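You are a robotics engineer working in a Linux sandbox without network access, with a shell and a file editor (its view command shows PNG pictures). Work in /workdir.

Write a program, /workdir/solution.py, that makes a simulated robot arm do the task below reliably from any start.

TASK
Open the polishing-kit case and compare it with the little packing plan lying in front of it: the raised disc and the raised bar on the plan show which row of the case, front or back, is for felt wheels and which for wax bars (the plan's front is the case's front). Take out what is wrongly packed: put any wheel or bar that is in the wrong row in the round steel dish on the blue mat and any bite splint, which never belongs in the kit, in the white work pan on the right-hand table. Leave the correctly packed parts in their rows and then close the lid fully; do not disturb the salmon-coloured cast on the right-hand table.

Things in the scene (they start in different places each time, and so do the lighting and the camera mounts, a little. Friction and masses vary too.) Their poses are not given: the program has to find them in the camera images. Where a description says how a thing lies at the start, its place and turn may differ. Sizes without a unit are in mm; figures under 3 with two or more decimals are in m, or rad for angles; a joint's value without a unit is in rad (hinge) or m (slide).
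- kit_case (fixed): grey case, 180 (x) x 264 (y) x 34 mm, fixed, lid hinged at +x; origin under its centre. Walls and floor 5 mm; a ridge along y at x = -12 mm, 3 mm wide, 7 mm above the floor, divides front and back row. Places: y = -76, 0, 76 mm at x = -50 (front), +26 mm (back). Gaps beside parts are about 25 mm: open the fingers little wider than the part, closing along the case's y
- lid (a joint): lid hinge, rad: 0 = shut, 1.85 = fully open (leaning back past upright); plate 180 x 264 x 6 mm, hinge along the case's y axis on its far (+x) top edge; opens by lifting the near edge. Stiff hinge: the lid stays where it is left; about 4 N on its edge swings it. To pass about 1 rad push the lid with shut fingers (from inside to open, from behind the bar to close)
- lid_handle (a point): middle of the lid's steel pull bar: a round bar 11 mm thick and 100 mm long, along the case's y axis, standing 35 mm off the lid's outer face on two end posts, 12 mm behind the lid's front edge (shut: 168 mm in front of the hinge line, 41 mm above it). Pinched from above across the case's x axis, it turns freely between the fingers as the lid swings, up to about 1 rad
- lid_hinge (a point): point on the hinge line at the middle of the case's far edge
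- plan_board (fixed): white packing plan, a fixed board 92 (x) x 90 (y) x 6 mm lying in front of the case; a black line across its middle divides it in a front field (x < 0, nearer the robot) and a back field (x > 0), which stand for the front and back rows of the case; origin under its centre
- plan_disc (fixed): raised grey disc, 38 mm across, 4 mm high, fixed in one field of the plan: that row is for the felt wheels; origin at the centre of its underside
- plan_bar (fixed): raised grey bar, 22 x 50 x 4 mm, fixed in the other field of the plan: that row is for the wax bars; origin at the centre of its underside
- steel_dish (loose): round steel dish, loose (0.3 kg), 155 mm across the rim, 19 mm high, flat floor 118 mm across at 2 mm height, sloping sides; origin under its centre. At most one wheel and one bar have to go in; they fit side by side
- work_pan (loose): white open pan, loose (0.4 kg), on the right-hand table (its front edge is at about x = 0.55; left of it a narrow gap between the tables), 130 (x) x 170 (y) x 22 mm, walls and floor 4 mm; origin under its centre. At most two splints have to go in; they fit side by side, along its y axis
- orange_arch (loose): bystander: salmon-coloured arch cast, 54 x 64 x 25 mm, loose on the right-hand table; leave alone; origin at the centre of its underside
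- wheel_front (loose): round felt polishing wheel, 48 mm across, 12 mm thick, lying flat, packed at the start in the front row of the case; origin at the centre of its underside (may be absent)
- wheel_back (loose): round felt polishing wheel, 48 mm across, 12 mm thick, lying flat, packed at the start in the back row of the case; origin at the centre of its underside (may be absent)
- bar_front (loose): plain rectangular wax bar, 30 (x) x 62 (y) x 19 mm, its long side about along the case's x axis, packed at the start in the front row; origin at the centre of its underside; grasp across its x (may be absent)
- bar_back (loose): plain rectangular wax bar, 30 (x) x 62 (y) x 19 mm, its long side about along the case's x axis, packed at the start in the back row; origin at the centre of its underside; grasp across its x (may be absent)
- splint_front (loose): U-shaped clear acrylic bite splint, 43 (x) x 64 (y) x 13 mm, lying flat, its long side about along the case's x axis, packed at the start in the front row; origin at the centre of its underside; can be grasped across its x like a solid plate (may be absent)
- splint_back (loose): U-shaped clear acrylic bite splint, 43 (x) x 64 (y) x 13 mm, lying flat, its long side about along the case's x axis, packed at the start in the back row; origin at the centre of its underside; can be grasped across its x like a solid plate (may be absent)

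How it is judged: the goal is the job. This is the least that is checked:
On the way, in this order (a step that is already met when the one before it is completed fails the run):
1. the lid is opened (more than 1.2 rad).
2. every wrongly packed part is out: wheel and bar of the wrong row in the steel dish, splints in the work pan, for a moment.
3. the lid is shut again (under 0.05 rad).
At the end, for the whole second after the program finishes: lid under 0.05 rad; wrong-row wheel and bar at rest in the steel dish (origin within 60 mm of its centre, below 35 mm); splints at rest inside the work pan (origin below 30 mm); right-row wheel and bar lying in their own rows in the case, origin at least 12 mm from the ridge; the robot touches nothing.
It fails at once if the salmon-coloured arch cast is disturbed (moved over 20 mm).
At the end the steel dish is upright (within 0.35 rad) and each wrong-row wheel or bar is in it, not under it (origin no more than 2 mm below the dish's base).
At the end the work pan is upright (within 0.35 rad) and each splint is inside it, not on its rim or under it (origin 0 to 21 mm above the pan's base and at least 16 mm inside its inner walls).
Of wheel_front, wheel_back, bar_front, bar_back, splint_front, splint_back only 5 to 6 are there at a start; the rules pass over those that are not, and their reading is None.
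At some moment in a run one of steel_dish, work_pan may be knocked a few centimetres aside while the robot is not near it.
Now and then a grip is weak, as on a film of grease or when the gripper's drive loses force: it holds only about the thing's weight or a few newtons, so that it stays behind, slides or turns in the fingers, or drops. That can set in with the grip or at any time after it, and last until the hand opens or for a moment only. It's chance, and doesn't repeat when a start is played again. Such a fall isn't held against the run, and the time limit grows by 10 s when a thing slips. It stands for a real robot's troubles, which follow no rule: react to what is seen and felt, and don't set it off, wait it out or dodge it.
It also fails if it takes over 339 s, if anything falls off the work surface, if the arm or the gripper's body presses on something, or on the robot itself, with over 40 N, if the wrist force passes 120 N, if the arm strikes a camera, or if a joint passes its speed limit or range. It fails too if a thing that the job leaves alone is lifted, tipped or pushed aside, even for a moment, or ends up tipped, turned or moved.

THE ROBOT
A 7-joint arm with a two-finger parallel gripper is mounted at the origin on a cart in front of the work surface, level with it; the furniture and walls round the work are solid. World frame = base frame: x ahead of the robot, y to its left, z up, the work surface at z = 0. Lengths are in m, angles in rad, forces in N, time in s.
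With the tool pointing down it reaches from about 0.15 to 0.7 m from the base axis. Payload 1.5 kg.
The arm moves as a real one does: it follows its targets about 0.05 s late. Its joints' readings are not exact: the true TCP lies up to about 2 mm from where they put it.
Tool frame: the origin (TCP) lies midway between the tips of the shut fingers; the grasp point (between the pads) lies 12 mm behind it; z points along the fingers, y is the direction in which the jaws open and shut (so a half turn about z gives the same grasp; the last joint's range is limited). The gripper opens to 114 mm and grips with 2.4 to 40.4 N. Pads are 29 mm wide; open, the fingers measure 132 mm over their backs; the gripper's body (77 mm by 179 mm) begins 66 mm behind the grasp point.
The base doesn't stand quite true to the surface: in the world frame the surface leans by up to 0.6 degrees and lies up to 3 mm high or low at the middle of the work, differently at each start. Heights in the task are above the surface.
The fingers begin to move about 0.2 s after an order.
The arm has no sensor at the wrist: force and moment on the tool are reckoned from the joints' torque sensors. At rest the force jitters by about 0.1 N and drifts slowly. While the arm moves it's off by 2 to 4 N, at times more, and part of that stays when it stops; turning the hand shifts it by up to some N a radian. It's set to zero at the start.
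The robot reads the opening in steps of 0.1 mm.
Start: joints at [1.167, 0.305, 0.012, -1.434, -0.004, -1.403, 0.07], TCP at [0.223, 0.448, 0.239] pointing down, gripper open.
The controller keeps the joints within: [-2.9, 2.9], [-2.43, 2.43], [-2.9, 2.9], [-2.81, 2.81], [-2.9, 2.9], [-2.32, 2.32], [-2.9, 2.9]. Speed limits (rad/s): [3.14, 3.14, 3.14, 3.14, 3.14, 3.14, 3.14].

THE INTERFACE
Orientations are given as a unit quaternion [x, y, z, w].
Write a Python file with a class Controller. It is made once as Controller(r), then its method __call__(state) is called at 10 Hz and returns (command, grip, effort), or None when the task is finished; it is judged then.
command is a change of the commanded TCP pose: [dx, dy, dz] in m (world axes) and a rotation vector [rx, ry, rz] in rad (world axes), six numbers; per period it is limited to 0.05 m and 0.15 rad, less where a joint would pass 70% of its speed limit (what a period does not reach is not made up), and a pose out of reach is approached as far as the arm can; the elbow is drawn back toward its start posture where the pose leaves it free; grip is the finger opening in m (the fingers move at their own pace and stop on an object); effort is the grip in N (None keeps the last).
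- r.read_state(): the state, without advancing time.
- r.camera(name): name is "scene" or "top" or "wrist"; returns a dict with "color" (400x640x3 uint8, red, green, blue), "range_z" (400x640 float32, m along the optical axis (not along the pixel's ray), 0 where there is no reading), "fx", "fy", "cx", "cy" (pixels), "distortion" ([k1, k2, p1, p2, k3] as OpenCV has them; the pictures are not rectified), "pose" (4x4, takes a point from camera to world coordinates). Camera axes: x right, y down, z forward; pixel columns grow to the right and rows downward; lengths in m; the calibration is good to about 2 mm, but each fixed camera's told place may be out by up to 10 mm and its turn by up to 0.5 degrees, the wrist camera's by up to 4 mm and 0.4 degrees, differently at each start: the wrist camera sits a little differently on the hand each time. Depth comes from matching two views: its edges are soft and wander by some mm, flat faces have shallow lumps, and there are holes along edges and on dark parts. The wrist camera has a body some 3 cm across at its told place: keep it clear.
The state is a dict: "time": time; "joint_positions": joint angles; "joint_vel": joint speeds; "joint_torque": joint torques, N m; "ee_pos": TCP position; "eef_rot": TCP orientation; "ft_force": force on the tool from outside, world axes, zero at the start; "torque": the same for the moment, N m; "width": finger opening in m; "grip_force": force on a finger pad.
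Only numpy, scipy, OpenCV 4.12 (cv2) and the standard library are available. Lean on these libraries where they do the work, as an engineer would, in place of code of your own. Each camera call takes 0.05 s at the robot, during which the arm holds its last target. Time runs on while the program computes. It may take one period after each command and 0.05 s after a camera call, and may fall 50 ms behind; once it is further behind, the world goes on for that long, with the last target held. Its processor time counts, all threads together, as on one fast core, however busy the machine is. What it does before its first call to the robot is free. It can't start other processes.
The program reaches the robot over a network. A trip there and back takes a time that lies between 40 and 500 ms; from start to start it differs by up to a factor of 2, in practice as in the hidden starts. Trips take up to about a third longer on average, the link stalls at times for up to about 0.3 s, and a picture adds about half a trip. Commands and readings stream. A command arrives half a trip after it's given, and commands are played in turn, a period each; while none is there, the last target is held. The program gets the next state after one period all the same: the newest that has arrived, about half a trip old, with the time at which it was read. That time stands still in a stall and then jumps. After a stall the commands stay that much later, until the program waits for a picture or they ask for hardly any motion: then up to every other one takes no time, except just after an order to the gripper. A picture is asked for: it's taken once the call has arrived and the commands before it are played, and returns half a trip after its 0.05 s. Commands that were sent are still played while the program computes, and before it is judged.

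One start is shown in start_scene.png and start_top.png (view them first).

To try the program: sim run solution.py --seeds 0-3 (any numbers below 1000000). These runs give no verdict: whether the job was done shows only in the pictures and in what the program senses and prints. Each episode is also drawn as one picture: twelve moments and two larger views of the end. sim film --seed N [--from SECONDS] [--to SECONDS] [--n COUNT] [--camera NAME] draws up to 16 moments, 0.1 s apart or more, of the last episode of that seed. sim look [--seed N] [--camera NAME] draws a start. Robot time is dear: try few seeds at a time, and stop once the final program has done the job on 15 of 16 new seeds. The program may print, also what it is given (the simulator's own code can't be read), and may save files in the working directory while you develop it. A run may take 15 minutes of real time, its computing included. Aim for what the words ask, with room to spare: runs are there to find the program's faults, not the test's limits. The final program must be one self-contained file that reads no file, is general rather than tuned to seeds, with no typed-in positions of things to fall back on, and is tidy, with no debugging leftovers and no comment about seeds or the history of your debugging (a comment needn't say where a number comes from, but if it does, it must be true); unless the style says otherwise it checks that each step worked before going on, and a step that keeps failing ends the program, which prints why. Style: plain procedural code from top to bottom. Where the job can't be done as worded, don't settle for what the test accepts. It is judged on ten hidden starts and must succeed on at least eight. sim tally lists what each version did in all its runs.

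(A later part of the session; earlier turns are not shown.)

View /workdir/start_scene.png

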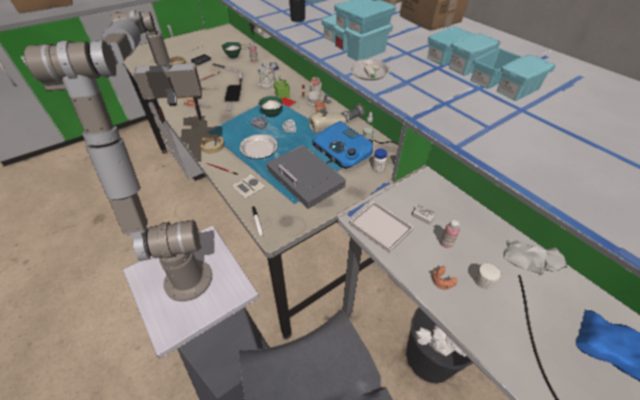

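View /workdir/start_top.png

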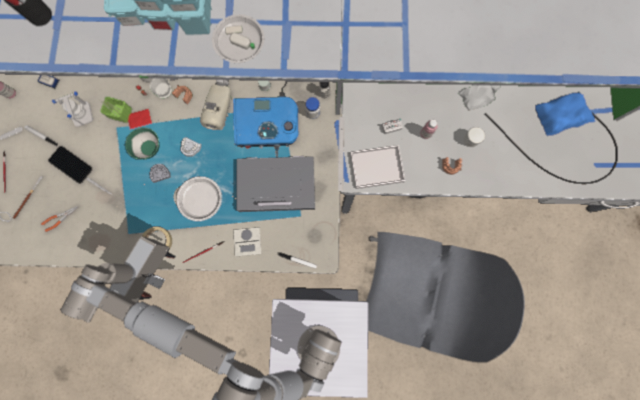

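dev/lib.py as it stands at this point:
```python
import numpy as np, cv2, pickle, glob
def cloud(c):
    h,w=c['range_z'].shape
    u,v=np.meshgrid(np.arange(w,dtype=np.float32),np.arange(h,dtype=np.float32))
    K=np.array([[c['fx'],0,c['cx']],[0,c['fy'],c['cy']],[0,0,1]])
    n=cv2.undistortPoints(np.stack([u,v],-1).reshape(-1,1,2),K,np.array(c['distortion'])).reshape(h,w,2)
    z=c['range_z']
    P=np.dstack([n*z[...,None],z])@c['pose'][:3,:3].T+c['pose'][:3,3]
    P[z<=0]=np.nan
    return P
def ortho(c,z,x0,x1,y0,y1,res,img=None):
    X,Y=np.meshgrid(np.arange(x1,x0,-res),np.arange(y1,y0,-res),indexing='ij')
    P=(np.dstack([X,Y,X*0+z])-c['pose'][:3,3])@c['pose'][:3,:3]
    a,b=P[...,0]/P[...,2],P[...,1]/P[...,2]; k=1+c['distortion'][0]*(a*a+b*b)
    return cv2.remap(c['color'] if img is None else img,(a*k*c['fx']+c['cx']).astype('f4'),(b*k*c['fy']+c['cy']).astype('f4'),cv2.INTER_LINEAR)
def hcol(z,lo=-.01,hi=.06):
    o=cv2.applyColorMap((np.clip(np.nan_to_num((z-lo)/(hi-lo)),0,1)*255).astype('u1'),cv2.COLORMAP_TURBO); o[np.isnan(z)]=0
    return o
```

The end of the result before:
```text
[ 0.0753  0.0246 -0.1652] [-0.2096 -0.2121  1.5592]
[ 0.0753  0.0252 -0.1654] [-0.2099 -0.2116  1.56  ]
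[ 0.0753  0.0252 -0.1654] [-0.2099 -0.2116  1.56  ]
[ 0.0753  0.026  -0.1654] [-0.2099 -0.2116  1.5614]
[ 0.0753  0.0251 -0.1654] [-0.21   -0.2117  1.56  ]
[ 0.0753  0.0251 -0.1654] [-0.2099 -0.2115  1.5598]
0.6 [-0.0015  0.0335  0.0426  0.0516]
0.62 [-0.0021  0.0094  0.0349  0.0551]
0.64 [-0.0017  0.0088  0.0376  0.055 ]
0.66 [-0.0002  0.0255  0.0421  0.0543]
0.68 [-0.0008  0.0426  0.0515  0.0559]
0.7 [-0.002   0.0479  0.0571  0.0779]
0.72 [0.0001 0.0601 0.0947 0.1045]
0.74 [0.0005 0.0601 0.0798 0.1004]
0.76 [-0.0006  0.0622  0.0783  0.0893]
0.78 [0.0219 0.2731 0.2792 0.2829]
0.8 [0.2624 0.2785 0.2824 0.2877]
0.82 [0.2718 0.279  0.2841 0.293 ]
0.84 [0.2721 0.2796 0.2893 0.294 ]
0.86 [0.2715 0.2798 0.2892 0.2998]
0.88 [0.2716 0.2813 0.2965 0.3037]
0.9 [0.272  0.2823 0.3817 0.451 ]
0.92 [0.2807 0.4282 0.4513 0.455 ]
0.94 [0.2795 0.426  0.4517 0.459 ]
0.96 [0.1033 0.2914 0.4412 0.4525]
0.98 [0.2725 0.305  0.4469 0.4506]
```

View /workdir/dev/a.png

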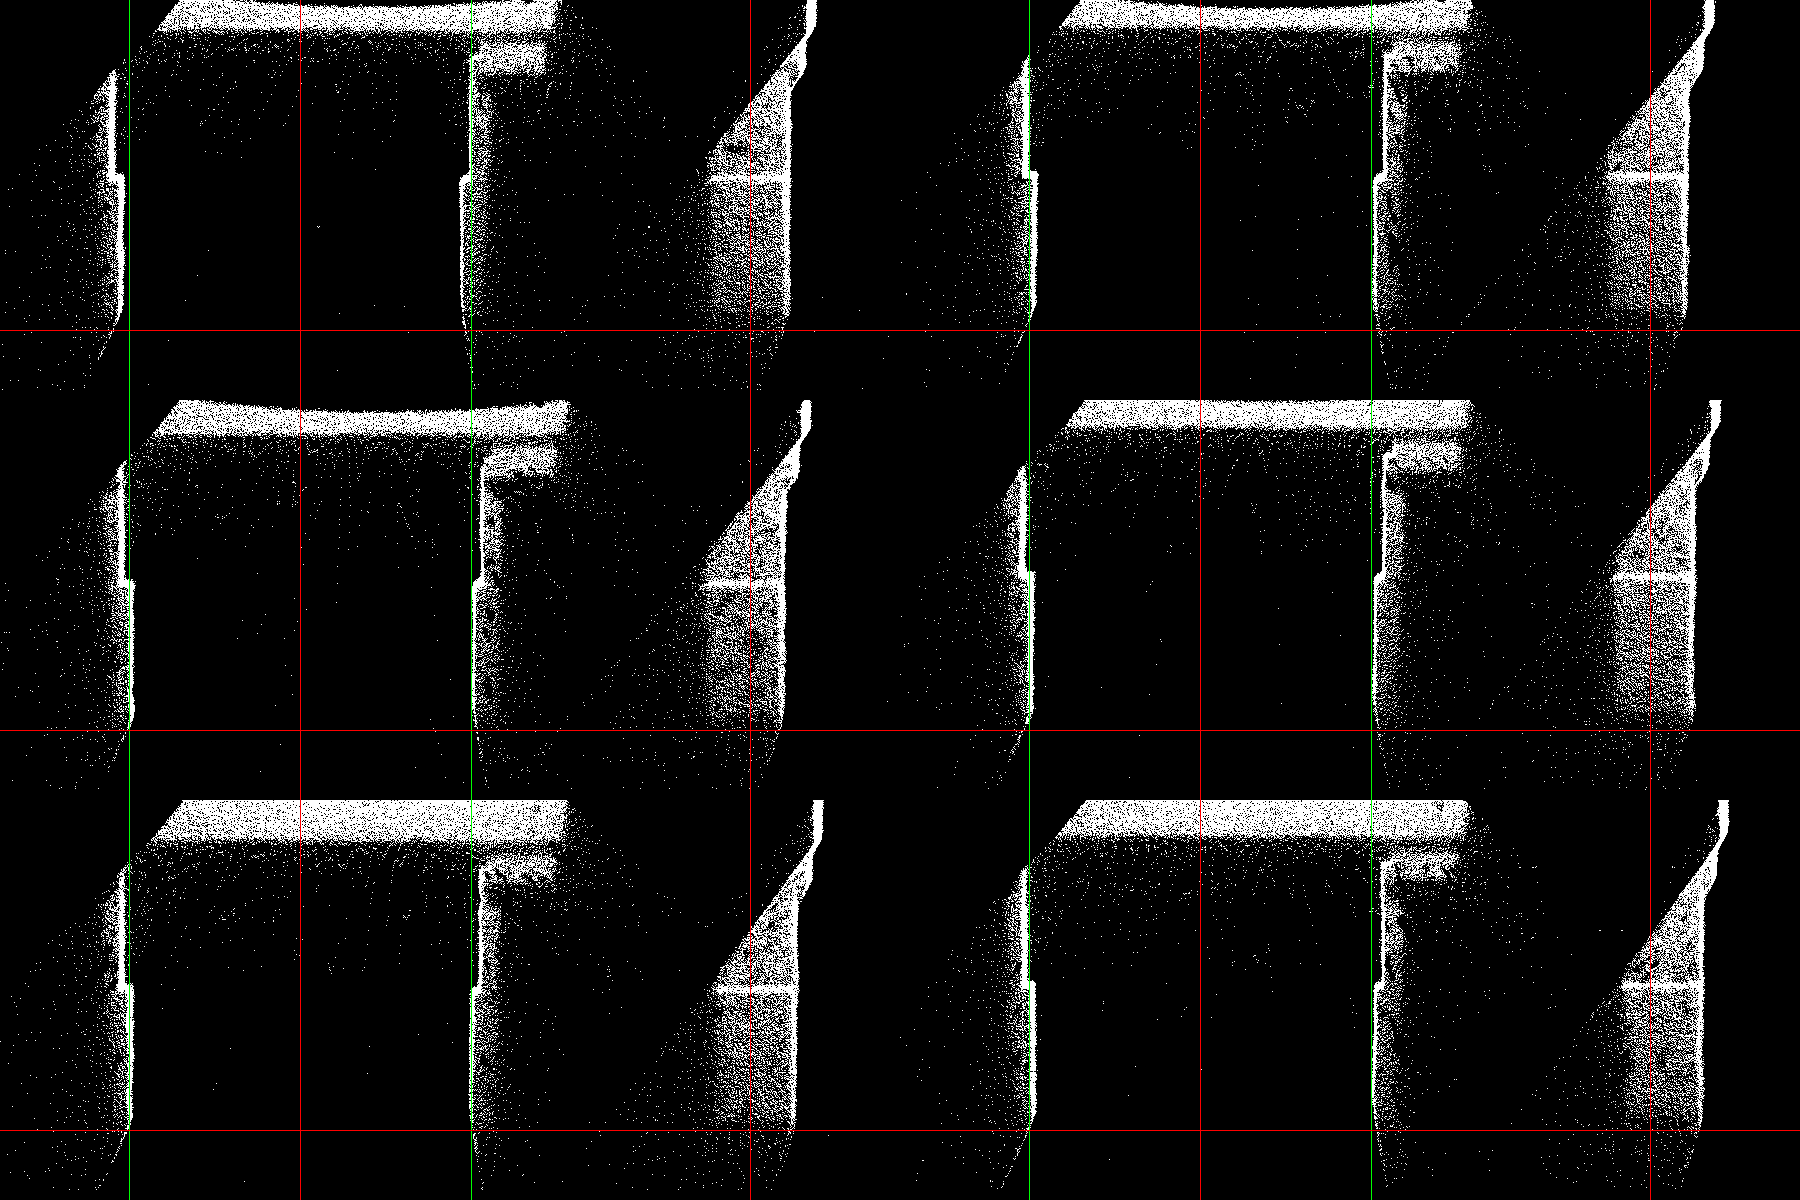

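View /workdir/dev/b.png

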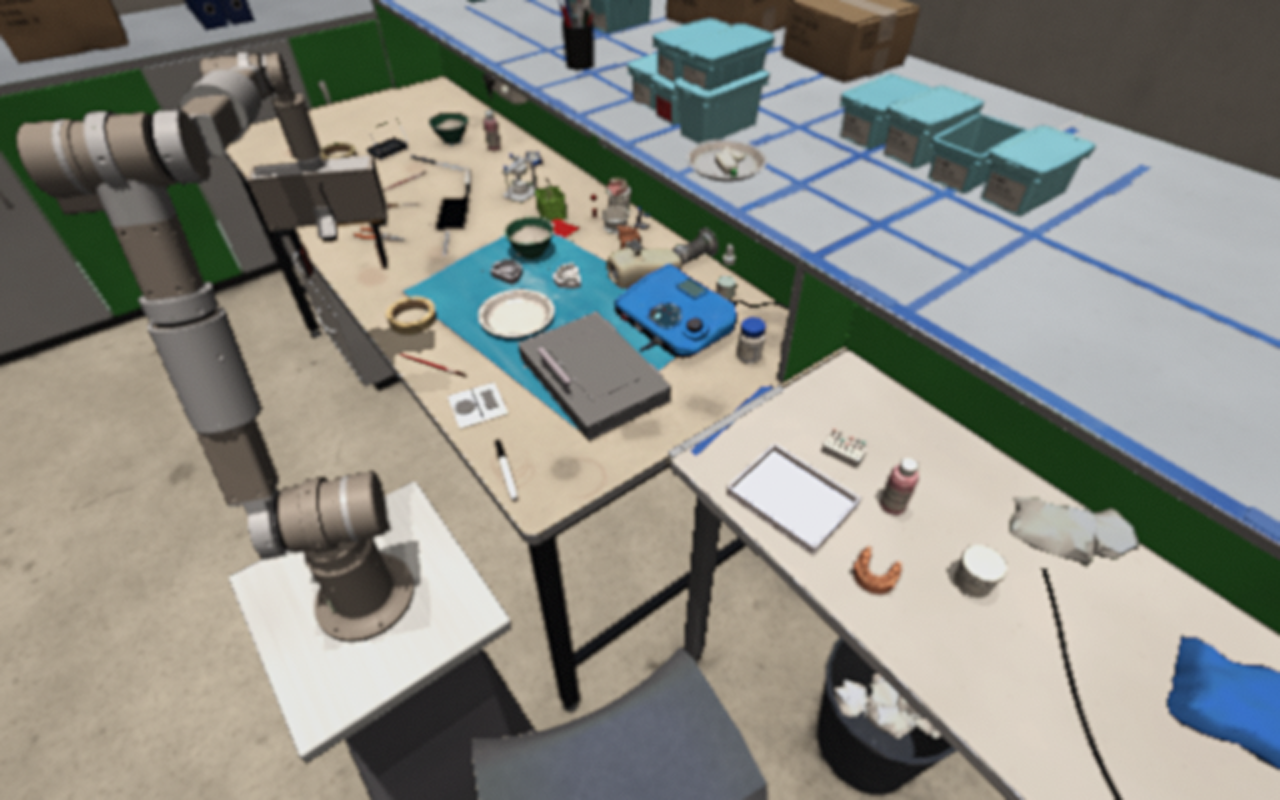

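```bash
cd /workdir/dev; cat > base.py <<'E'
from types import SimpleNamespace

import cv2
import numpy as np
from scipy import ndimage, optimize
from scipy.spatial.transform import Rotation

cv2.setNumThreads(1)

PERIOD = 0.1
WIDE = 0.114
CASE_SIZE = (0.180, 0.264)
HINGE = np.array([0.090, 0.0, 0.034])

class Failure(Exception):
    pass

def frame(x, y, z, yaw):
    f = np.eye(4)
    f[:3, :3] = Rotation.from_euler("z", yaw).as_matrix()
    f[:3, 3] = x, y, z
    return f

def to_world(f, p):
    return np.asarray(p) @ f[:3, :3].T + f[:3, 3]

def to_local(f, p):
    return (np.asarray(p) - f[:3, 3]) @ f[:3, :3]

def yaw_of(f):
    return np.arctan2(f[1, 0], f[0, 0])

def hand(yaw, tilt=0.0):
    return Rotation.from_euler("ZYX", [yaw, -tilt, np.pi])

def cloud(pic):
    depth = pic["range_z"]
    v, u = np.nonzero(depth > 0)
    k = np.array([[pic["fx"], 0, pic["cx"]], [0, pic["fy"], pic["cy"]], [0, 0, 1]])
    rays = cv2.undistortPoints(np.c_[u, v].astype(np.float32)[:, None], k, np.asarray(pic["distortion"]))[:, 0]
    z = depth[v, u]
    return to_world(pic["pose"], np.c_[rays * z[:, None], z]), pic["color"][v, u]

def tick(arm, step=np.zeros(6)):
    arm.state = yield step, arm.grip, arm.effort

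def follow(arm, poses):
    for pos, rot in poses:
        step = np.r_[pos - arm.pos, (rot * arm.rot.inv()).as_rotvec()]
        arm.pos, arm.rot = pos, rot
        yield from tick(arm, step)

def settle(arm):
    start, last, calm = arm.state["time"], -1, 0
    while True:
        yield from tick(arm)
        s = arm.state
        if s["time"] == last: continue
        last = s["time"]
        calm = calm + 1 if np.abs(s["joint_vel"]).max() < 0.03 else 0
        near = np.linalg.norm(s["ee_pos"] - arm.pos) < 0.003
        if calm >= 2 and last - start > (0.4 if near else 1.3) or last - start > 3: return

def ease(n):
    return (1 - np.cos(np.pi * np.arange(1, n + 1) / n)) / 2

def move(arm, pos, rot=None, speed=0.15):
    p0, r0 = arm.pos, arm.rot
    pos = np.asarray(pos, float)
    turn = np.zeros(3) if rot is None else (rot * r0.inv()).as_rotvec()
    n = int(max(np.linalg.norm(pos - p0) / speed, np.linalg.norm(turn) / 0.6, 0.3) / PERIOD) + 1
    yield from follow(arm, [(p0 + s * (pos - p0), Rotation.from_rotvec(s * turn) * r0) for s in ease(n)])
    yield from settle(arm)
    print('  at %.1f'%arm.state['time'], pos.round(3), 'err', ((arm.state['ee_pos']-pos)*1e3).round(1), (Rotation.from_quat(arm.state['eef_rot'])*arm.rot.inv()).as_rotvec().round(3), 'F', arm.state['ft_force'].round(1), 'q', arm.state['joint_positions'].round(2), 'w %.4f'%arm.state['width'])

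def fingers(arm, width, effort=None):
    arm.grip, arm.effort = width, effort
    start = arm.state["time"]
    while arm.state["time"] - start < 2.2:
        yield from tick(arm)

def fit_plane(p, band):
    a = np.c_[p[:, :2], np.ones(len(p))]
    c = np.array([0, 0, np.median(p[:, 2])])
    for b in (3 * band, 2 * band, band, band):
        near = np.abs(p[:, 2] - a @ c) < b
        c = np.linalg.lstsq(a[near], p[near, 2], rcond=None)[0]
    return c

def raster(xy, values, low, shape, cell):
    ij = np.floor((xy - low) / cell).astype(int)
    ok = ((ij >= 0) & (ij < shape)).all(1)
    index = np.ravel_multi_index(ij[ok].T, shape)
    count = np.bincount(index, minlength=np.prod(shape)).reshape(shape)
    total = np.bincount(index, values[ok], np.prod(shape)).reshape(shape)
    dist, nearest = ndimage.distance_transform_edt(count == 0, return_indices=True)
    return (total / np.maximum(count, 1))[tuple(nearest)].astype(np.float32)

def match(image, low, cell, model, reach, yaws):
    n = int(reach / cell)
    x, y = np.mgrid[-n:n + 1, -n:n + 1] * cell
    best = (-np.inf,)
    for yaw in yaws:
        c, s = np.cos(yaw), np.sin(yaw)
        t = model(c * x + s * y, c * y - s * x).astype(np.float32)
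        score = cv2.matchTemplate(image, t, cv2.TM_CCORR)
        i = np.unravel_index(score.argmax(), score.shape)
        if score[i] > best[0]:
            best = (score[i], *(low + (np.array(i) + n + 0.5) * cell), yaw)
    return best

def box(x, y, size):
    return np.maximum(np.abs(x) - size[0] / 2, np.abs(y) - size[1] / 2)

def contrast(plus, minus):
    return plus / plus.sum() - minus / minus.sum()

def top_case(pic):
    p, rgb = cloud(pic)
    k = (p[:,0]>.2)&(p[:,0]<.78)&(np.abs(p[:,1])<.7)&(np.abs(p[:,2])<.12)
    p, rgb = p[k], rgb[k].astype(float)
    c = fit_plane(p, 0.005)
    h = p[:,2]-p[:,:2]@c[:2]-c[2]
    grey = np.ptp(rgb,axis=1) < 0.25*rgb.max(1)
    low=np.array([.2,-.7]); cell=.004
    im = raster(p[:,:2], ((np.abs(h-.04)<.015)&grey)*1., low,(145,350),cell)
    def m(x,y):
        d=box(x,y,CASE_SIZE); return contrast(d<0,(d>0)&(d<.02))
    return match(im,low,cell,m,.19,np.arange(-.6,.6,.03))
E
python3 - <<'E'
from base import *
import pickle,glob,time
np.set_printoptions(precision=4,suppress=True)
for f in sorted(glob.glob('d_*.pkl')):
    d=pickle.load(open(f,'rb')); t=time.time(); print(np.array(top_case(d['top'])),time.time()-t)
    s=d['state'];p,_=cloud(d['wrist']);q=Rotation.from_quat(s['eef_rot']).inv().apply(p-s['ee_pos'])
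    w=s['width']/2
    a=q[(np.abs(q[:,0])<.007)&(q[:,2]>-.042)&(q[:,2]<-.012)&(np.abs(np.abs(q[:,1])-w)<.008)]
    yl,yr=np.median(a[a[:,1]<0,1]),np.median(a[a[:,1]>0,1]);dy=(yl+yr)/2
    o=np.abs(q[:,1]-dy)-(yr-yl)/2
    b=q[(o>.002)&(o<.007)&(q[:,2]>-.042)&(q[:,2]<-.012)&(np.abs(q[:,0]-.0145)<.007)]
    c=q[(o>.0007)&(o<.002)&(np.abs(q[:,2]+.05)<.007)&(np.abs(q[:,0])<.007)]
    print('  ',dy,yr-yl,np.median(b[:,0]),len(b),np.percentile(c[:,2],[25,50,75]),len(c))
E
```

```text
[0.8718 0.506  0.23   0.15  ] 0.1548471450805664
   -0.0029426497761492684 0.11352658948133477 0.012525748814049708 807 [-0.0509 -0.0504 -0.0497] 307
[ 0.871  0.526  0.158 -0.15 ] 0.11868047714233398
   0.0014836417922538328 0.11375937605734082 0.011805288349561432 682 [-0.0519 -0.0513 -0.0506] 284
[ 0.888  0.522  0.202 -0.12 ] 0.12307357788085938
   0.0008465464859429839 0.11428150401594694 0.01090176395479683 716 [-0.0492 -0.0487 -0.0483] 288
[0.8561 0.506  0.158  0.03  ] 0.1053321361541748
   0.0009370903512677525 0.11472667429385974 0.013904818128345164 674 [-0.0516 -0.0509 -0.0504] 290
[ 0.8889  0.538   0.17   -0.12  ] 0.143965482711792
   0.00037827822674316863 0.11387318973488413 0.014880683550637654 740 [-0.0474 -0.0469 -0.0462] 295
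[ 0.8765  0.53    0.178  -0.09  ] 0.11851787567138672
   0.0013027369949879138 0.11399080021768887 0.016846760339908534 700 [-0.0486 -0.0482 -0.0476] 315
```

```bash
cd /workdir/dev; cat > ex1_tail.py <<'E'
import pickle, time
LOG=[];PICS=[]
def snap(arm,name,cam='wrist'):
    pic=arm.r.camera(cam); PICS.append((name,pic,arm.r.read_state()))
    if cam=='wrist':
        pic=dict(pic); pic['pose']=pic['pose'].copy(); pic['pose'][:3,3]+=arm.rot.apply(arm.eye)
    return pic
def calib(arm):
    s=arm.state;p,_=cloud(snap(arm,'cal'));q=Rotation.from_quat(s['eef_rot']).inv().apply(p-s['ee_pos'])
    w=s['width']/2
    a=q[(np.abs(q[:,0])<.007)&(q[:,2]>-.042)&(q[:,2]<-.012)&(np.abs(np.abs(q[:,1])-w)<.008)]
    yl,yr=np.median(a[a[:,1]<0,1]),np.median(a[a[:,1]>0,1]);dy=(yl+yr)/2
    o=np.abs(q[:,1]-dy)-(yr-yl)/2
    b=q[(o>.002)&(o<.007)&(q[:,2]>-.042)&(q[:,2]<-.012)&(np.abs(q[:,0]-.0145)<.007)]
    c=q[(o>.0007)&(o<.002)&(np.abs(q[:,2]+.05)<.007)&(np.abs(q[:,0])<.007)]
    arm.eye=np.array([.0135-np.median(b[:,0]),-dy,-.0494-np.median(c[:,2])]); print('eye',arm.eye)
def refine(pic,case):
    p,_=cloud(pic);q=to_local(case,p)
    top=q[(box(q[:,0],q[:,1],CASE_SIZE)<-.03)&(np.abs(q[:,2]-.04)<.015)]
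    c=fit_plane(top,.002); h=q[:,2]-q[:,:2]@c[:2]-c[2]
    k=h<.008
    low=np.array([-.2,-.2])
    im=raster(q[k,:2],(h[k]>-.006)*1.,low,(400,400),.001)
    def m(x,y):
        d=box(x,y,CASE_SIZE); return contrast((d<0)&(d>-.01),(d>0)&(d<.01))
    s,x,y,a=match(im,low,.001,m,.16,np.arange(-.06,.06,.005))
    print('refine',s,c)
    f=case@frame(x,y,c[2]-.04,a); print(f[:3,3],yaw_of(f))
    b=to_local(f,p); b=b[(np.abs(b[:,0]+.078)<.02)&(np.abs(b[:,1])<.04)&(b[:,2]>.068)&(b[:,2]<.09)]
    if len(b): print('bar',np.percentile(b[:,0],[5,50,95]),np.percentile(b[:,2],[50,90]))
    return f
def lidpt(case,a,r,n,y=0):
    return to_world(case,HINGE+[-r*np.cos(a)+n*np.sin(a),y,r*np.sin(a)+n*np.cos(a)])
def job(arm):
    calib(arm)
    _,x,y,yaw=top_case(snap(arm,'top','top'))
    case=frame(x,y,0,yaw)
    yield from move(arm,to_world(case,[-.17,0,.24]),hand(yaw,.27))
    snap(arm,'plan')
    yield from move(arm,to_world(case,[-.05,0,.22]),hand(yaw,.12))
    case=refine(snap(arm,'case0'),case);yaw=yaw_of(case)
    yield from move(arm,to_world(case,[-.05,-.04,.24]),hand(yaw+np.pi/2))
    refine(snap(arm,'case+'),case)
    yield from move(arm,to_world(case,[-.02,0,.24]),hand(yaw))
    yield from move(arm,to_world(case,[-0.0,.04,.24]),hand(yaw-np.pi/2))
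    refine(snap(arm,'case-'),case)
    arm.grip=0
    yield from move(arm,to_world(case,[0,0,.12]),hand(yaw))
    snap(arm,'shut'); snap(arm,'shutscene','scene')
    yield from move(arm,to_world(case,[0,0,.047]))
    f0=arm.state['ft_force'][2]
    for i in range(50):
        yield from follow(arm,[(arm.pos-[0,0,.0003],arm.rot)])
        s=arm.state; print('   touch %.2f %.4f %.4f %.1f'%(s['time'],to_local(case,arm.pos)[2],to_local(case,s['ee_pos'])[2],s['ft_force'][2]-f0))
        if s['ft_force'][2]-f0>8: break
    yield from move(arm,to_world(case,[0,0,.12]))
    arm.grip=.04
    yield from move(arm,to_world(case,[-.078,0,.12]),hand(yaw+np.pi/2))
    yield from move(arm,lidpt(case,0,.168,.041)-[0,0,.012])
    yield from fingers(arm,0,25)
    for a0 in np.arange(0,1,.25):
        yield from follow(arm,[(lidpt(case,a0+.25*s,.168,.041)-[0,0,.012],arm.rot) for s in ease(10)])
        yield from move(arm,arm.pos)
    yield from fingers(arm,.025)
    yield from move(arm,arm.pos+[0,0,.05])
    arm.grip=0
    yield from move(arm,to_world(case,[-.07,0,.235]),hand(yaw,.15))
    snap(arm,'half')
    yield from move(arm,to_world(case,[-.05,0,.165]))
    yield from move(arm,to_world(case,[.03,0,.175]),speed=.06)
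    yield from move(arm,to_world(case,[.11,0,.175]),speed=.06)
    yield from move(arm,to_world(case,[-.06,0,.2]),hand(yaw,.12))
    yield from fingers(arm,WIDE)
    snap(arm,'open'); snap(arm,'opentop','top');snap(arm,'openscene','scene')
    yield from move(arm,to_world(case,[-.06,0,.12]),hand(yaw,.12))
    snap(arm,'open2')
    yield from move(arm,to_world(case,[-.06,.076,.08]),hand(yaw,.12))
    snap(arm,'open3')
    yield from move(arm,[.46,.46,.15],hand(yaw,.12))
    snap(arm,'dish')
    yield from move(arm,[.45,0,.15],hand(0,.12))
    yield from move(arm,[.6,-.22,.15],hand(0,.12))
    snap(arm,'pan')
    PICS.append(('case',case,None))
class Controller:
    def __init__(s,r):
        st=r.read_state()
        s.arm=SimpleNamespace(r=r,state=st,pos=st['ee_pos'],rot=Rotation.from_quat(st['eef_rot']),grip=WIDE,effort=20,eye=np.zeros(3))
        s.g=None
    def __call__(s,st):
        LOG.append(st)
        try:
            if s.g is None:
                s.g=job(s.arm); return next(s.g)
            return s.g.send(st)
        except StopIteration:
            pickle.dump((PICS,LOG),open('/workdir/dev/e_%d.pkl'%int(time.time()*1000%1e9),'wb'))
E
cat base.py ex1_tail.py > ex1.py; cd ..; time sim run dev/ex1.py --seeds 0; ls pics
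```

```text
seed 0: ran (96.72 s, 1.23 s of it while the program computed)
  peaks (forces smoothed over 0.04 s; joint_speed as a share of its limit): {'wrist_N': 12.37, 'joint_speed': 0.32}
  printed:
    eye [ 0.00162566 -0.00153765  0.00188478]
      at 5.5 [0.358 0.183 0.24 ] err [ 4.1 -0.3  2.1] [-0.005 -0.004 -0.006] F [ 1.4 -3.2  0.2] q [ 0.88 -0.03 -0.16 -1.87 -0.24 -1.14  0.96] w 0.1140
      at 8.7 [0.477 0.165 0.22 ] err [ 4.  -0.2  2.1] [-0.005 -0.004 -0.005] F [ 2.6 -2.8  0.7] q [ 0.53  0.28 -0.11 -1.54 -0.04 -1.23  0.59] w 0.1140
    refine 0.8049577 [-0.01102629  0.0100849   0.04674055]
    [0.51524431 0.15709717 0.00674055] -0.14999999999999958
    bar [-0.08275499 -0.07652291 -0.07363619] [0.0788686 0.0805527]
      at 13.4 [0.46  0.125 0.247] err [ 4.  -0.2  2. ] [ 0.004 -0.006 -0.005] F [-1.3  0.8 -0.2] q [ 0.29  0.25  0.05 -1.48 -0.01 -1.41 -1.07] w 0.1140
    refine 0.72014153 [-0.01170473  0.00217339  0.03987247]
    [0.51338756 0.1548494  0.00661302] -0.1499999999999996
    bar [-0.08195217 -0.07643555 -0.07319341] [0.07938916 0.08106589]
      at 18.6 [0.495 0.16  0.247] err [ 4.  -0.2  2.1] [-0.006 -0.004 -0.005] F [ 2.5 -3.1 -0.7] q [ 0.41  0.37 -0.04 -1.33  0.01 -1.45  0.52] w 0.1140
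      at 24.2 [0.521 0.197 0.247] err [ 4.  -0.2  2.1] [-0.004  0.006 -0.005] F [-0.2 -7.3 -0.8] q [ 0.42  0.45 -0.01 -1.19  0.   -1.5   2.14] w 0.1140
    refine 0.7150187 [0.00347562 0.00492773 0.04049974]
    [0.51764152 0.15622919 0.00724029] -0.1499999999999996
    bar [-0.08324621 -0.07760422 -0.07424456] [0.07848452 0.07994835]
      at 30.1 [0.515 0.157 0.127] err [ 4.  -0.2  2. ] [-0.006 -0.004 -0.005] F [ 3.  -2.2 -0.8] q [ 0.3   0.46  0.09 -1.52 -0.05 -1.17  0.55] w 0.0004
      at 32.8 [0.515 0.157 0.054] err [ 3.3 -0.5  1.6] [-0.006 -0.002 -0.005] F [ 2.4 -3.4  0.9] q [ 0.33  0.54  0.04 -1.6  -0.03 -1.    0.54] w 0.0004
       touch 32.85 0.0467 0.0485 -0.1
       touch 32.95 0.0464 0.0484 -0.0
       touch 33.05 0.0461 0.0482 0.4
       touch 33.15 0.0458 0.0479 -0.3
       touch 33.25 0.0455 0.0478 -0.7
       touch 33.35 0.0452 0.0477 -0.9
       touch 33.45 0.0449 0.0475 -0.7
       touch 33.55 0.0446 0.0472 -1.6
       touch 33.65 0.0443 0.0469 -1.8
       touch 33.75 0.0440 0.0467 -1.8
       touch 33.85 0.0437 0.0464 -0.7
       touch 33.95 0.0434 0.0462 -0.7
       touch 34.05 0.0431 0.0459 -1.1
       touch 34.14 0.0428 0.0457 -0.6
       touch 34.25 0.0425 0.0454 -0.7
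       touch 34.35 0.0422 0.0452 -1.1
       touch 34.45 0.0419 0.0450 -0.8
       touch 34.55 0.0416 0.0447 0.1
       touch 34.65 0.0413 0.0445 0.4
       touch 34.75 0.0410 0.0442 0.4
       touch 34.85 0.0407 0.0440 0.0
       touch 34.95 0.0404 0.0434 -1.3
       touch 35.05 0.0401 0.0430 -1.5
       touch 35.15 0.0398 0.0426 -2.4
       touch 35.25 0.0395 0.0422 -1.5
       touch 35.35 0.0392 0.0419 -1.4
       touch 35.44 0.0389 0.0416 -2.0
       touch 35.55 0.0386 0.0413 -1.3
       touch 35.65 0.0383 0.0410 -1.9
       touch 35.75 0.0380 0.0407 -1.2
       touch 35.85 0.0377 0.0404 -0.8
       touch 35.94 0.0374 0.0401 -0.3
       touch 36.05 0.0371 0.0399 1.5
       touch 36.14 0.0368 0.0399 2.3
       touch 36.25 0.0365 0.0399 3.4
       touch 36.35 0.0362 0.0398 4.4
       touch 36.45 0.0359 0.0398 5.9
       touch 36.54 0.0356 0.0398 6.9
       touch 36.65 0.0353 0.0398 7.8
       touch 36.74 0.0350 0.0398 8.4
      at 38.8 [0.515 0.157 0.127] err [ 4.  -0.3  2.1] [-0.006 -0.003 -0.005] F [ 3.7 -3.6 -1.5] q [ 0.35  0.47  0.02 -1.5  -0.02 -1.17  0.52] w 0.0004
      at 44.2 [0.438 0.169 0.127] err [ 4.1 -0.2  2.1] [ 0.004 -0.006 -0.005] F [-1.4 -0.  -0.3] q [ 0.4   0.32  0.05 -1.73 -0.02 -1.09 -0.97] w 0.0400
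      at 46.0 [0.438 0.169 0.07 ] err [ 3.3 -0.6  1.6] [ 0.003 -0.005 -0.005] F [-1.6  1.3 -0.7] q [ 0.43  0.39  0.01 -1.8  -0.   -0.94 -0.98] w 0.0400
      at 50.0 [0.453 0.166 0.11 ] err [-1.4  0.1 -1.6] [ 0.     0.01  -0.002] F [-9.2  0.  -2.3] q [ 0.43  0.38 -0.02 -1.71  0.01 -1.07 -1.01] w 0.0106
      at 52.8 [0.478 0.163 0.145] err [ 0.2 -0.1  3.4] [ 0.004  0.001 -0.002] F [-10.    1.2   1. ] q [ 0.4   0.38 -0.01 -1.59  0.01 -1.18 -1.03] w 0.0106
      at 55.4 [0.51  0.158 0.173] err [ 1.4 -0.2  5.8] [ 0.004 -0.003 -0.002] F [-11.3   0.9   7.7] q [ 0.35  0.41  0.01 -1.44 -0.   -1.28 -1.06] w 0.0106
      at 58.1 [0.549 0.152 0.192] err [ 4.4 -0.4  8.1] [ 0.005 -0.012 -0.002] F [-9.9  0.8  9.1] q [ 0.3   0.48  0.04 -1.29 -0.02 -1.37 -1.08] w 0.0106
      at 62.1 [0.549 0.152 0.242] err [ 4.  -0.2  2.1] [ 0.004 -0.006 -0.005] F [-2.3  1.8 -1.8] q [ 0.29  0.46  0.06 -1.19 -0.03 -1.49 -1.07] w 0.0250
      at 66.2 [0.446 0.168 0.242] err [ 4.  -0.3  2.1] [-0.005 -0.004 -0.005] F [ 2.9 -3.3  0.4] q [ 0.59  0.19 -0.12 -1.6  -0.08 -1.24  0.65] w 0.0004
      at 68.3 [0.466 0.165 0.172] err [ 4.1 -0.3  1.5] [-0.006 -0.003 -0.005] F [ 2.3 -3.4  0.9] q [ 0.54  0.27 -0.1  -1.69 -0.08 -1.06  0.64] w 0.0004
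      at 71.0 [0.545 0.153 0.182] err [ 4.8 -0.2  1.4] [-0.006 -0.003 -0.005] F [ 0.7 -2.2  1.2] q [ 0.4   0.4  -0.04 -1.47 -0.07 -1.14  0.55] w 0.0004
      at 74.0 [0.624 0.141 0.182] err [ 4.7 -0.5  1.6] [-0.005 -0.003 -0.01 ] F [-0.4 -3.  -0.2] q [ 0.3   0.56  0.02 -1.22 -0.09 -1.23  0.5 ] w 0.0004
      at 76.6 [0.456 0.166 0.207] err [ 3.5 -0.5  1.6] [-0.006 -0.003 -0.005] F [ 2.2 -2.3 -0.1] q [ 0.49  0.23 -0.03 -1.63 -0.07 -1.18  0.64] w 0.0004
      at 81.8 [0.456 0.166 0.127] err [ 4.  -0.3  2.1] [-0.005 -0.004 -0.005] F [ 1.8 -1.6  1.3] q [ 0.51  0.3  -0.06 -1.77 -0.07 -0.97  0.65] w 0.1140
      at 84.0 [0.467 0.241 0.087] err [ 4.  -0.2  2.1] [-0.005 -0.004 -0.005] F [ 2.4 -1.8  0.2] q [ 0.61  0.43 -0.03 -1.7  -0.09 -0.92  0.79] w 0.1140
      at 87.2 [0.46 0.46 0.15] err [ 4.7 -1.   2.1] [-0.005 -0.004 -0.007] F [ 1.4 -2.6 -0.8] q [ 0.86  0.65  0.05 -1.15 -0.15 -1.29  1.09] w 0.1140
      at 91.9 [0.45 0.   0.15] err [ 4.  -0.3  2.1] [-0.005 -0.004 -0.005] F [ 2.  -2.4 -0.1] q [ 0.2   0.2  -0.13 -1.83  0.01 -0.99  0.07] w 0.1140
      at 95.0 [ 0.6  -0.22  0.15] err [ 4.1 -0.4  1.9] [-0.005 -0.004 -0.005] F [ 2.7 -1.4  0.2] q [-0.32  0.59  0.01 -1.24  0.03 -1.19 -0.32] w 0.1140
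seed 0 drawn, picture: /workdir/pics/film_7_0.png
1 run
film_7_0.png

real	4m0.327s
user	0m0.051s
sys	0m0.008s
```

```bash
cd /workdir/dev; python3 - <<'E'
from lib import *
P,L=pickle.load(open(glob.glob('e_*.pkl')[0],'rb'))
D={n:p for n,p,s in P}
def pair(n): return np.hstack([D[n]['color'][...,::-1],hcol(cloud(D[n])[...,2],0,.05)])
cv2.imwrite('a.png',np.vstack([pair(n) for n in('open','open2','open3')]))
cv2.imwrite('b.png',np.vstack([pair(n) for n in('plan','dish','pan','shut')]))
E
```

View /workdir/pics/film_7_0.png

View /workdir/dev/a.png

View /workdir/dev/b.png

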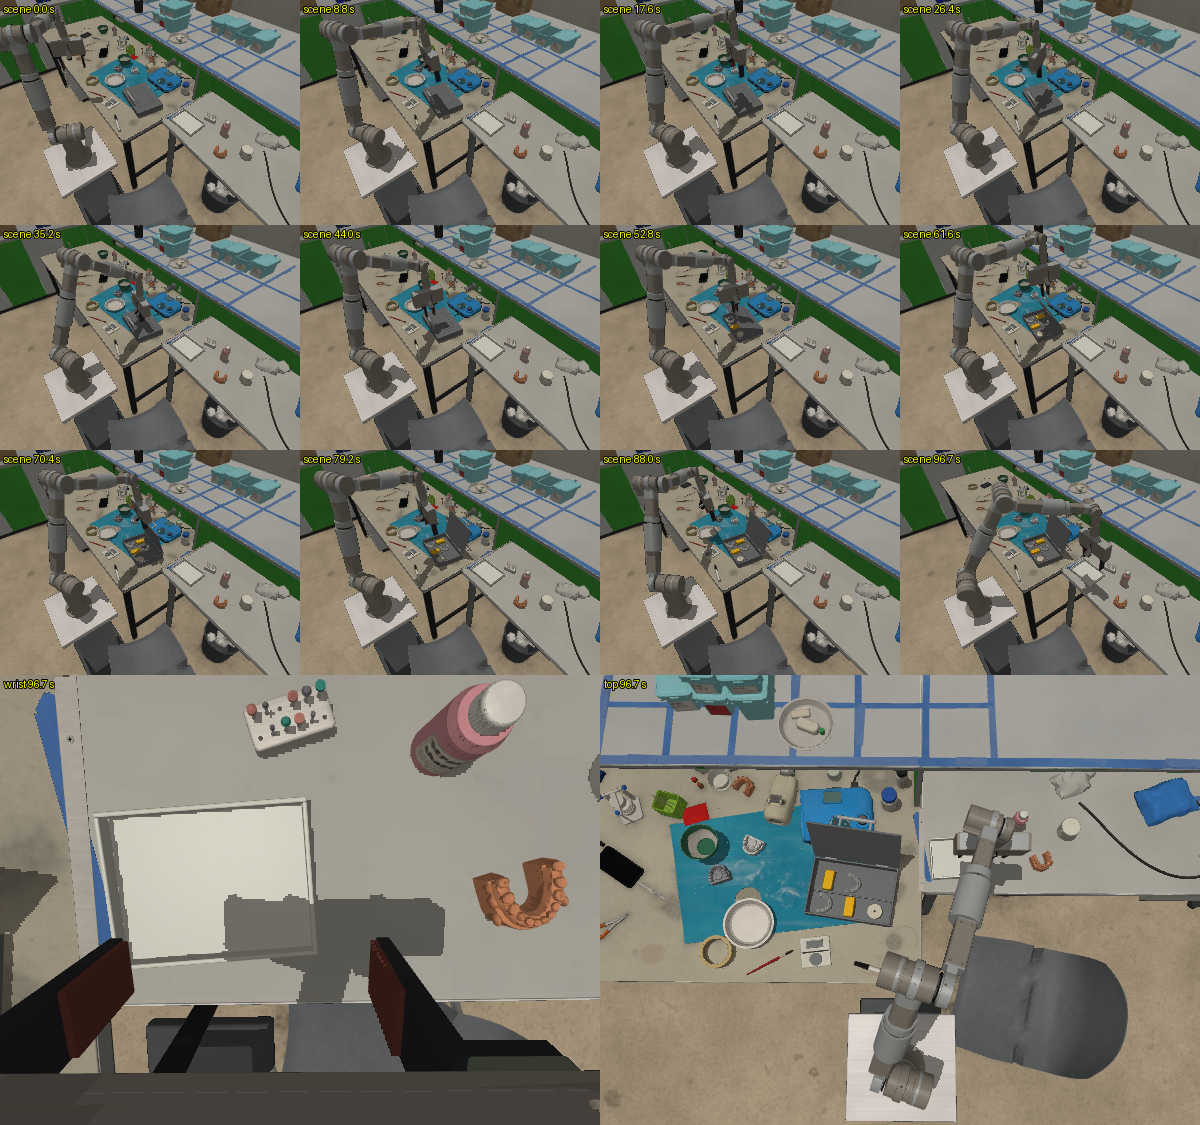

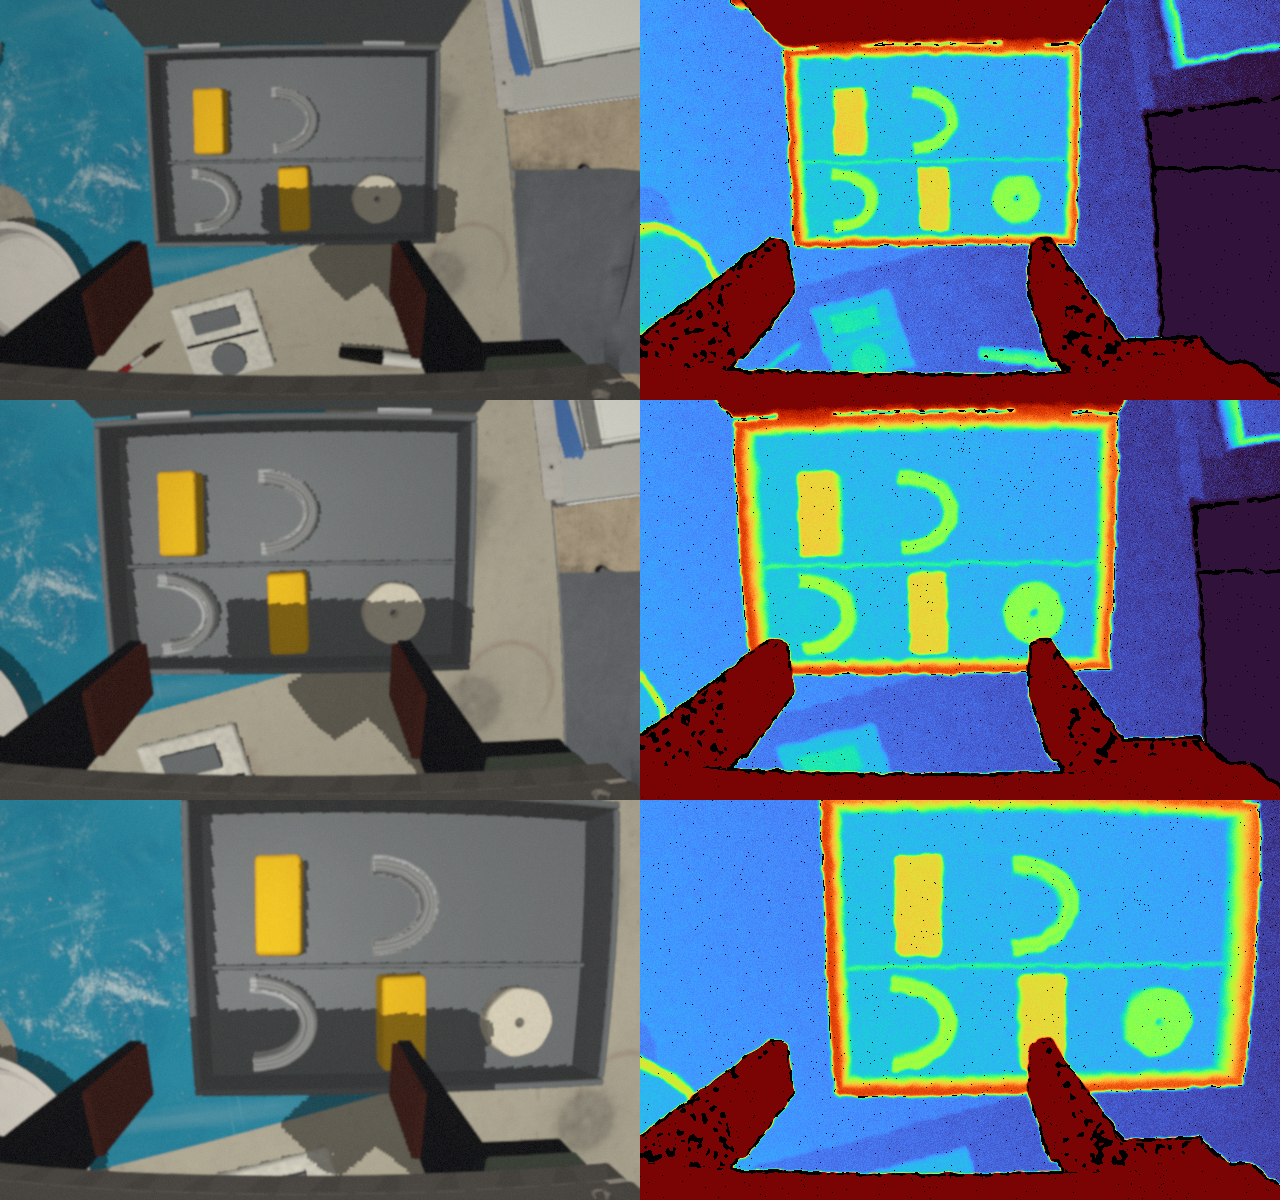

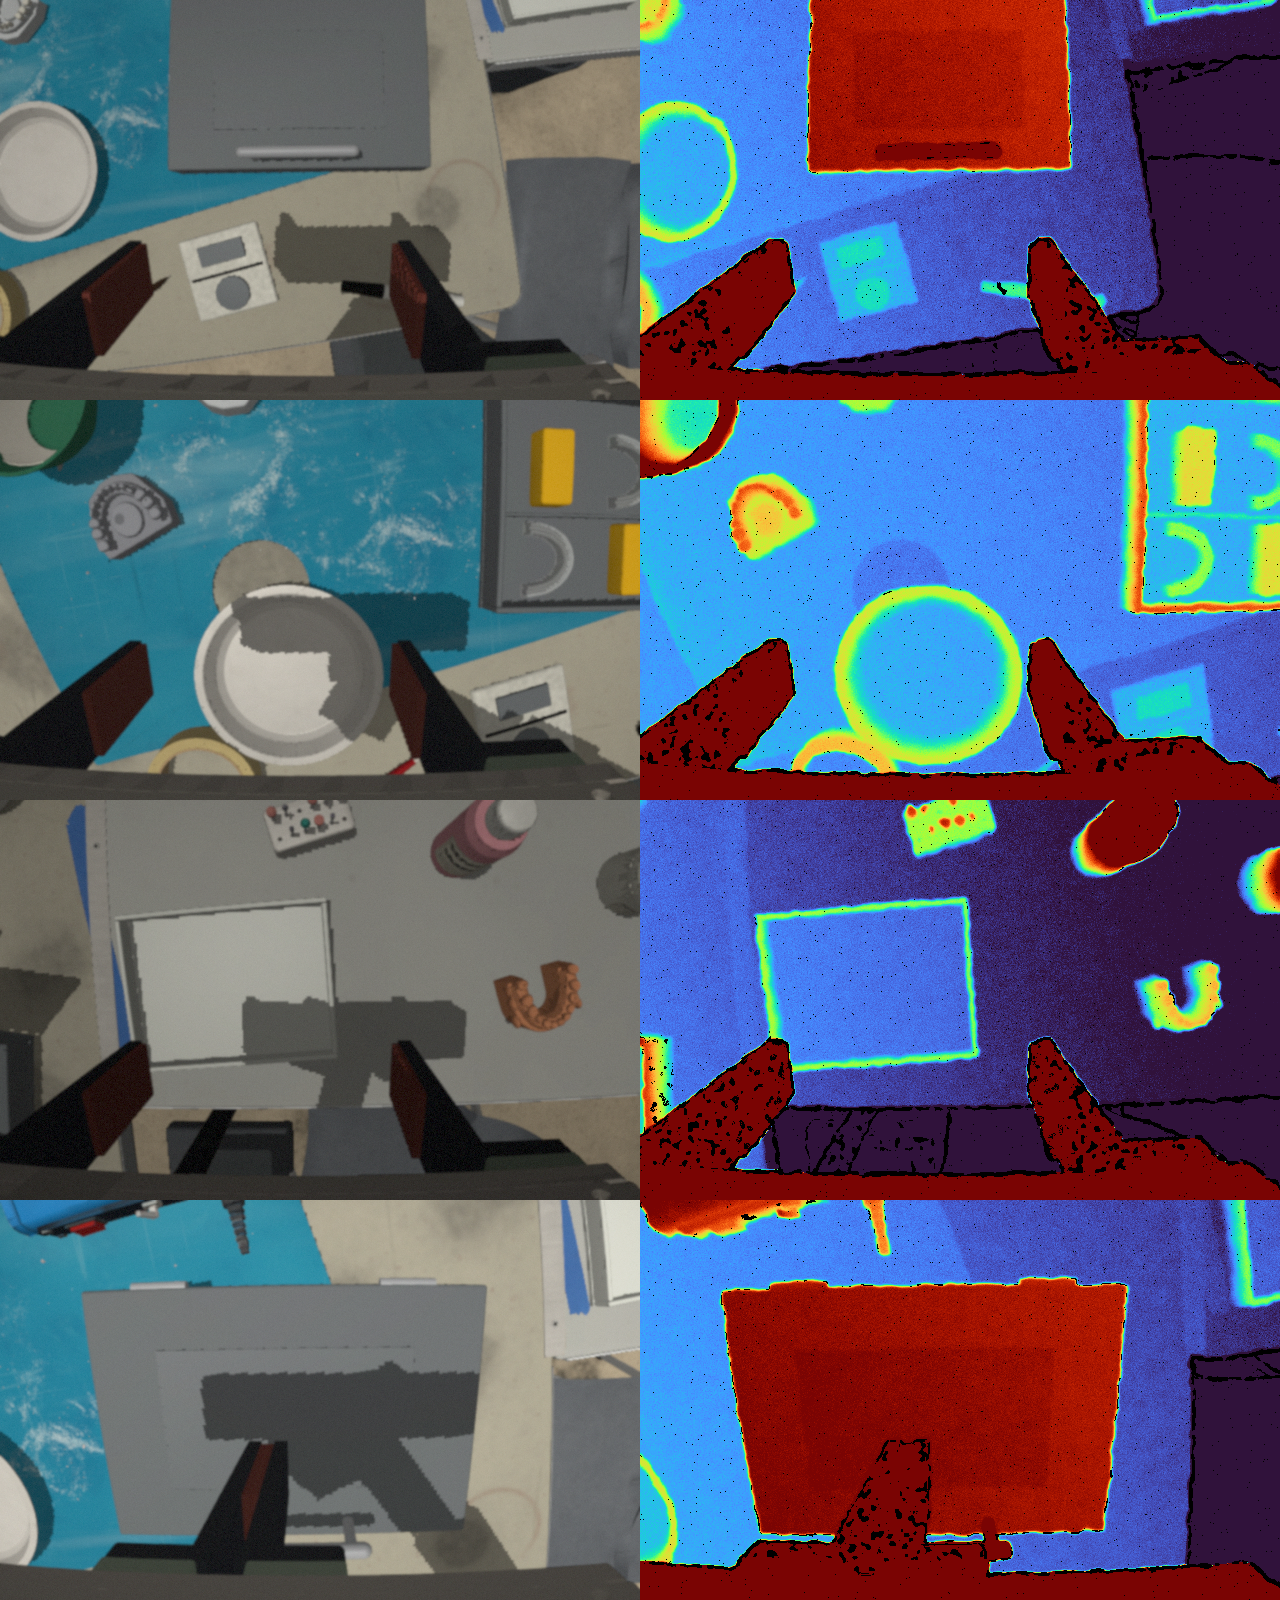

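```bash
cd /workdir/dev; cat > kin.py <<'E'
from base import *
import pickle,glob
np.set_printoptions(precision=4,suppress=True,linewidth=150)
P,L=pickle.load(open(glob.glob('e_*.pkl')[0],'rb'))
def fk(q,p):
    R=np.eye(3);t=np.zeros(3)
    off=[[0,0,p[0]],[p[4],0,0],[0,0,p[1]],[p[5],0,0],[p[6],0,p[2]],[0,0,0],[p[7],0,p[3]]]
    for a,s,qq,o in zip('zyzyzyz',[1,1,1,-1,1,-1,1],q,off):
        t=t+R@o;R=R@Rotation.from_euler(a,s*qq).as_matrix()
    return t
S=L[::10]
r=optimize.least_squares(lambda p:np.concatenate([fk(s['joint_positions'],p)-s['ee_pos'] for s in S]),[.3,.4,.4,.3,0,0,0,0]);print(r.x,np.abs(r.fun).max())
w=-1
for s in L:
    if abs(s['width']-w)>.0003 or 46<s['time']<48.5: print('%.2f %.4f %.1f'%(s['time'],s['width'],s['grip_force']),end=' | ');w=s['width']
D={n:(p,s) for n,p,s in P};case=D['case'][0];eye=np.array([ 0.00162566,-0.00153765,0.00188478])
p,s=D['shut'];q=Rotation.from_quat(s['eef_rot']).inv().apply(cloud(p)[0]-s['ee_pos'])+eye
print()
for z in np.arange(-.08,.005,.005):
    a=q[(np.abs(q[:,2]-z)<.0015)&(np.abs(q[:,1])<.03)]
    if len(a):print(round(z,3),np.percentile(a[:,1],[1,99]),np.percentile(a[:,0],[1,50,95]))
for n in('half','open'):
    p,s=D[n];q=to_local(case,cloud(p)[0]+Rotation.from_quat(s['eef_rot']).apply(eye))-HINGE
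    r=np.hypot(q[:,0],q[:,2]);k=(np.abs(q[:,1])<.11)&(r>.04)&(r<.17)&(q[:,2]>.01)
    print(n,k.sum(),np.percentile(np.arctan2(q[k,2],-q[k,0]),[10,50,90]))
E
python3 kin.py
```

```text
[ 0.3077  0.49    0.3741  0.4773 -0.0102  0.0008 -0.0077  0.0224] 0.03686783204804761
0.00 0.1142 0.0 | 25.27 0.1122 0.0 | 25.37 0.1026 0.0 | 25.47 0.0916 0.0 | 25.56 0.0813 0.0 | 25.66 0.0700 0.0 | 25.77 0.0577 0.0 | 25.87 0.0464 0.0 | 25.97 0.0351 0.0 | 26.06 0.0248 0.0 | 26.17 0.0125 0.0 | 26.27 0.0024 0.0 | 26.37 0.0004 0.0 | 39.15 0.0022 0.0 | 39.24 0.0109 0.0 | 39.35 0.0228 0.0 | 39.45 0.0342 0.0 | 39.55 0.0393 0.0 | 39.65 0.0399 0.0 | 46.04 0.0400 0.0 | 46.14 0.0400 0.0 | 46.25 0.0400 0.0 | 46.34 0.0388 0.0 | 46.45 0.0287 0.0 | 46.55 0.0175 0.0 | 46.65 0.0106 25.0 | 46.74 0.0106 25.0 | 46.84 0.0106 25.0 | 46.95 0.0106 25.0 | 47.05 0.0106 25.0 | 47.15 0.0106 25.0 | 47.25 0.0106 25.0 | 47.34 0.0106 25.0 | 47.44 0.0106 25.0 | 47.54 0.0106 25.0 | 47.64 0.0106 25.0 | 47.74 0.0106 25.0 | 47.85 0.0106 25.0 | 47.95 0.0106 25.0 | 48.05 0.0106 25.0 | 48.14 0.0106 25.0 | 48.25 0.0106 25.0 | 48.35 0.0106 25.0 | 48.45 0.0106 25.0 | 58.64 0.0160 0.0 | 58.75 0.0239 0.0 | 58.85 0.0249 0.0 | 62.65 0.0189 0.0 | 62.75 0.0082 0.0 | 62.85 0.0011 0.0 | 62.95 0.0004 0.0 | 76.98 0.0017 0.0 | 77.09 0.0118 0.0 | 77.19 0.0228 0.0 | 77.28 0.0333 0.0 | 77.39 0.0455 0.0 | 77.49 0.0567 0.0 | 77.58 0.0671 0.0 | 77.69 0.0794 0.0 | 77.79 0.0907 0.0 | 77.89 0.1020 0.0 | 77.99 0.1117 0.0 | 78.09 0.1137 0.0 | 78.28 0.1140 0.0 | 
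-0.08 [-0.0248  0.0291] [0.0064 0.0141 0.0162]
-0.075 [-0.021   0.0279] [0.002  0.0134 0.0142]
-0.07 [-0.0126  0.0234] [0.0012 0.0135 0.0145]
-0.065 [-0.0158  0.0177] [0.0017 0.0134 0.0146]
-0.06 [-0.019   0.0178] [0.0002 0.0134 0.0146]
-0.055 [-0.0125  0.0256] [-0.0027  0.0133  0.0143]
-0.05 [-0.0118  0.0104] [-0.0032  0.011   0.0143]
-0.045 [-0.0188  0.0104] [-0.0095  0.0137  0.0147]
-0.04 [-0.0151  0.0102] [-0.0024  0.0136  0.0144]
-0.035 [-0.0183  0.0101] [-0.0104  0.0134  0.0142]
-0.03 [-0.0101  0.0099] [-0.0057  0.0132  0.0142]
-0.025 [-0.0198  0.0098] [-0.0101  0.0134  0.0142]
-0.02 [-0.0187  0.0094] [-0.0242  0.0134  0.0143]
-0.015 [-0.0152  0.0095] [-0.023   0.0131  0.0144]
-0.01 [-0.0152  0.0092] [-0.0111  0.0133  0.0143]
-0.005 [-0.026   0.0089] [-0.0188  0.0128  0.0141]
0.0 [-0.0164  0.0086] [-0.0273  0.0107  0.0125]
half 16514 [1.0668 1.0803 1.1175]
open 5038 [1.7994 1.8232 1.8488]
```

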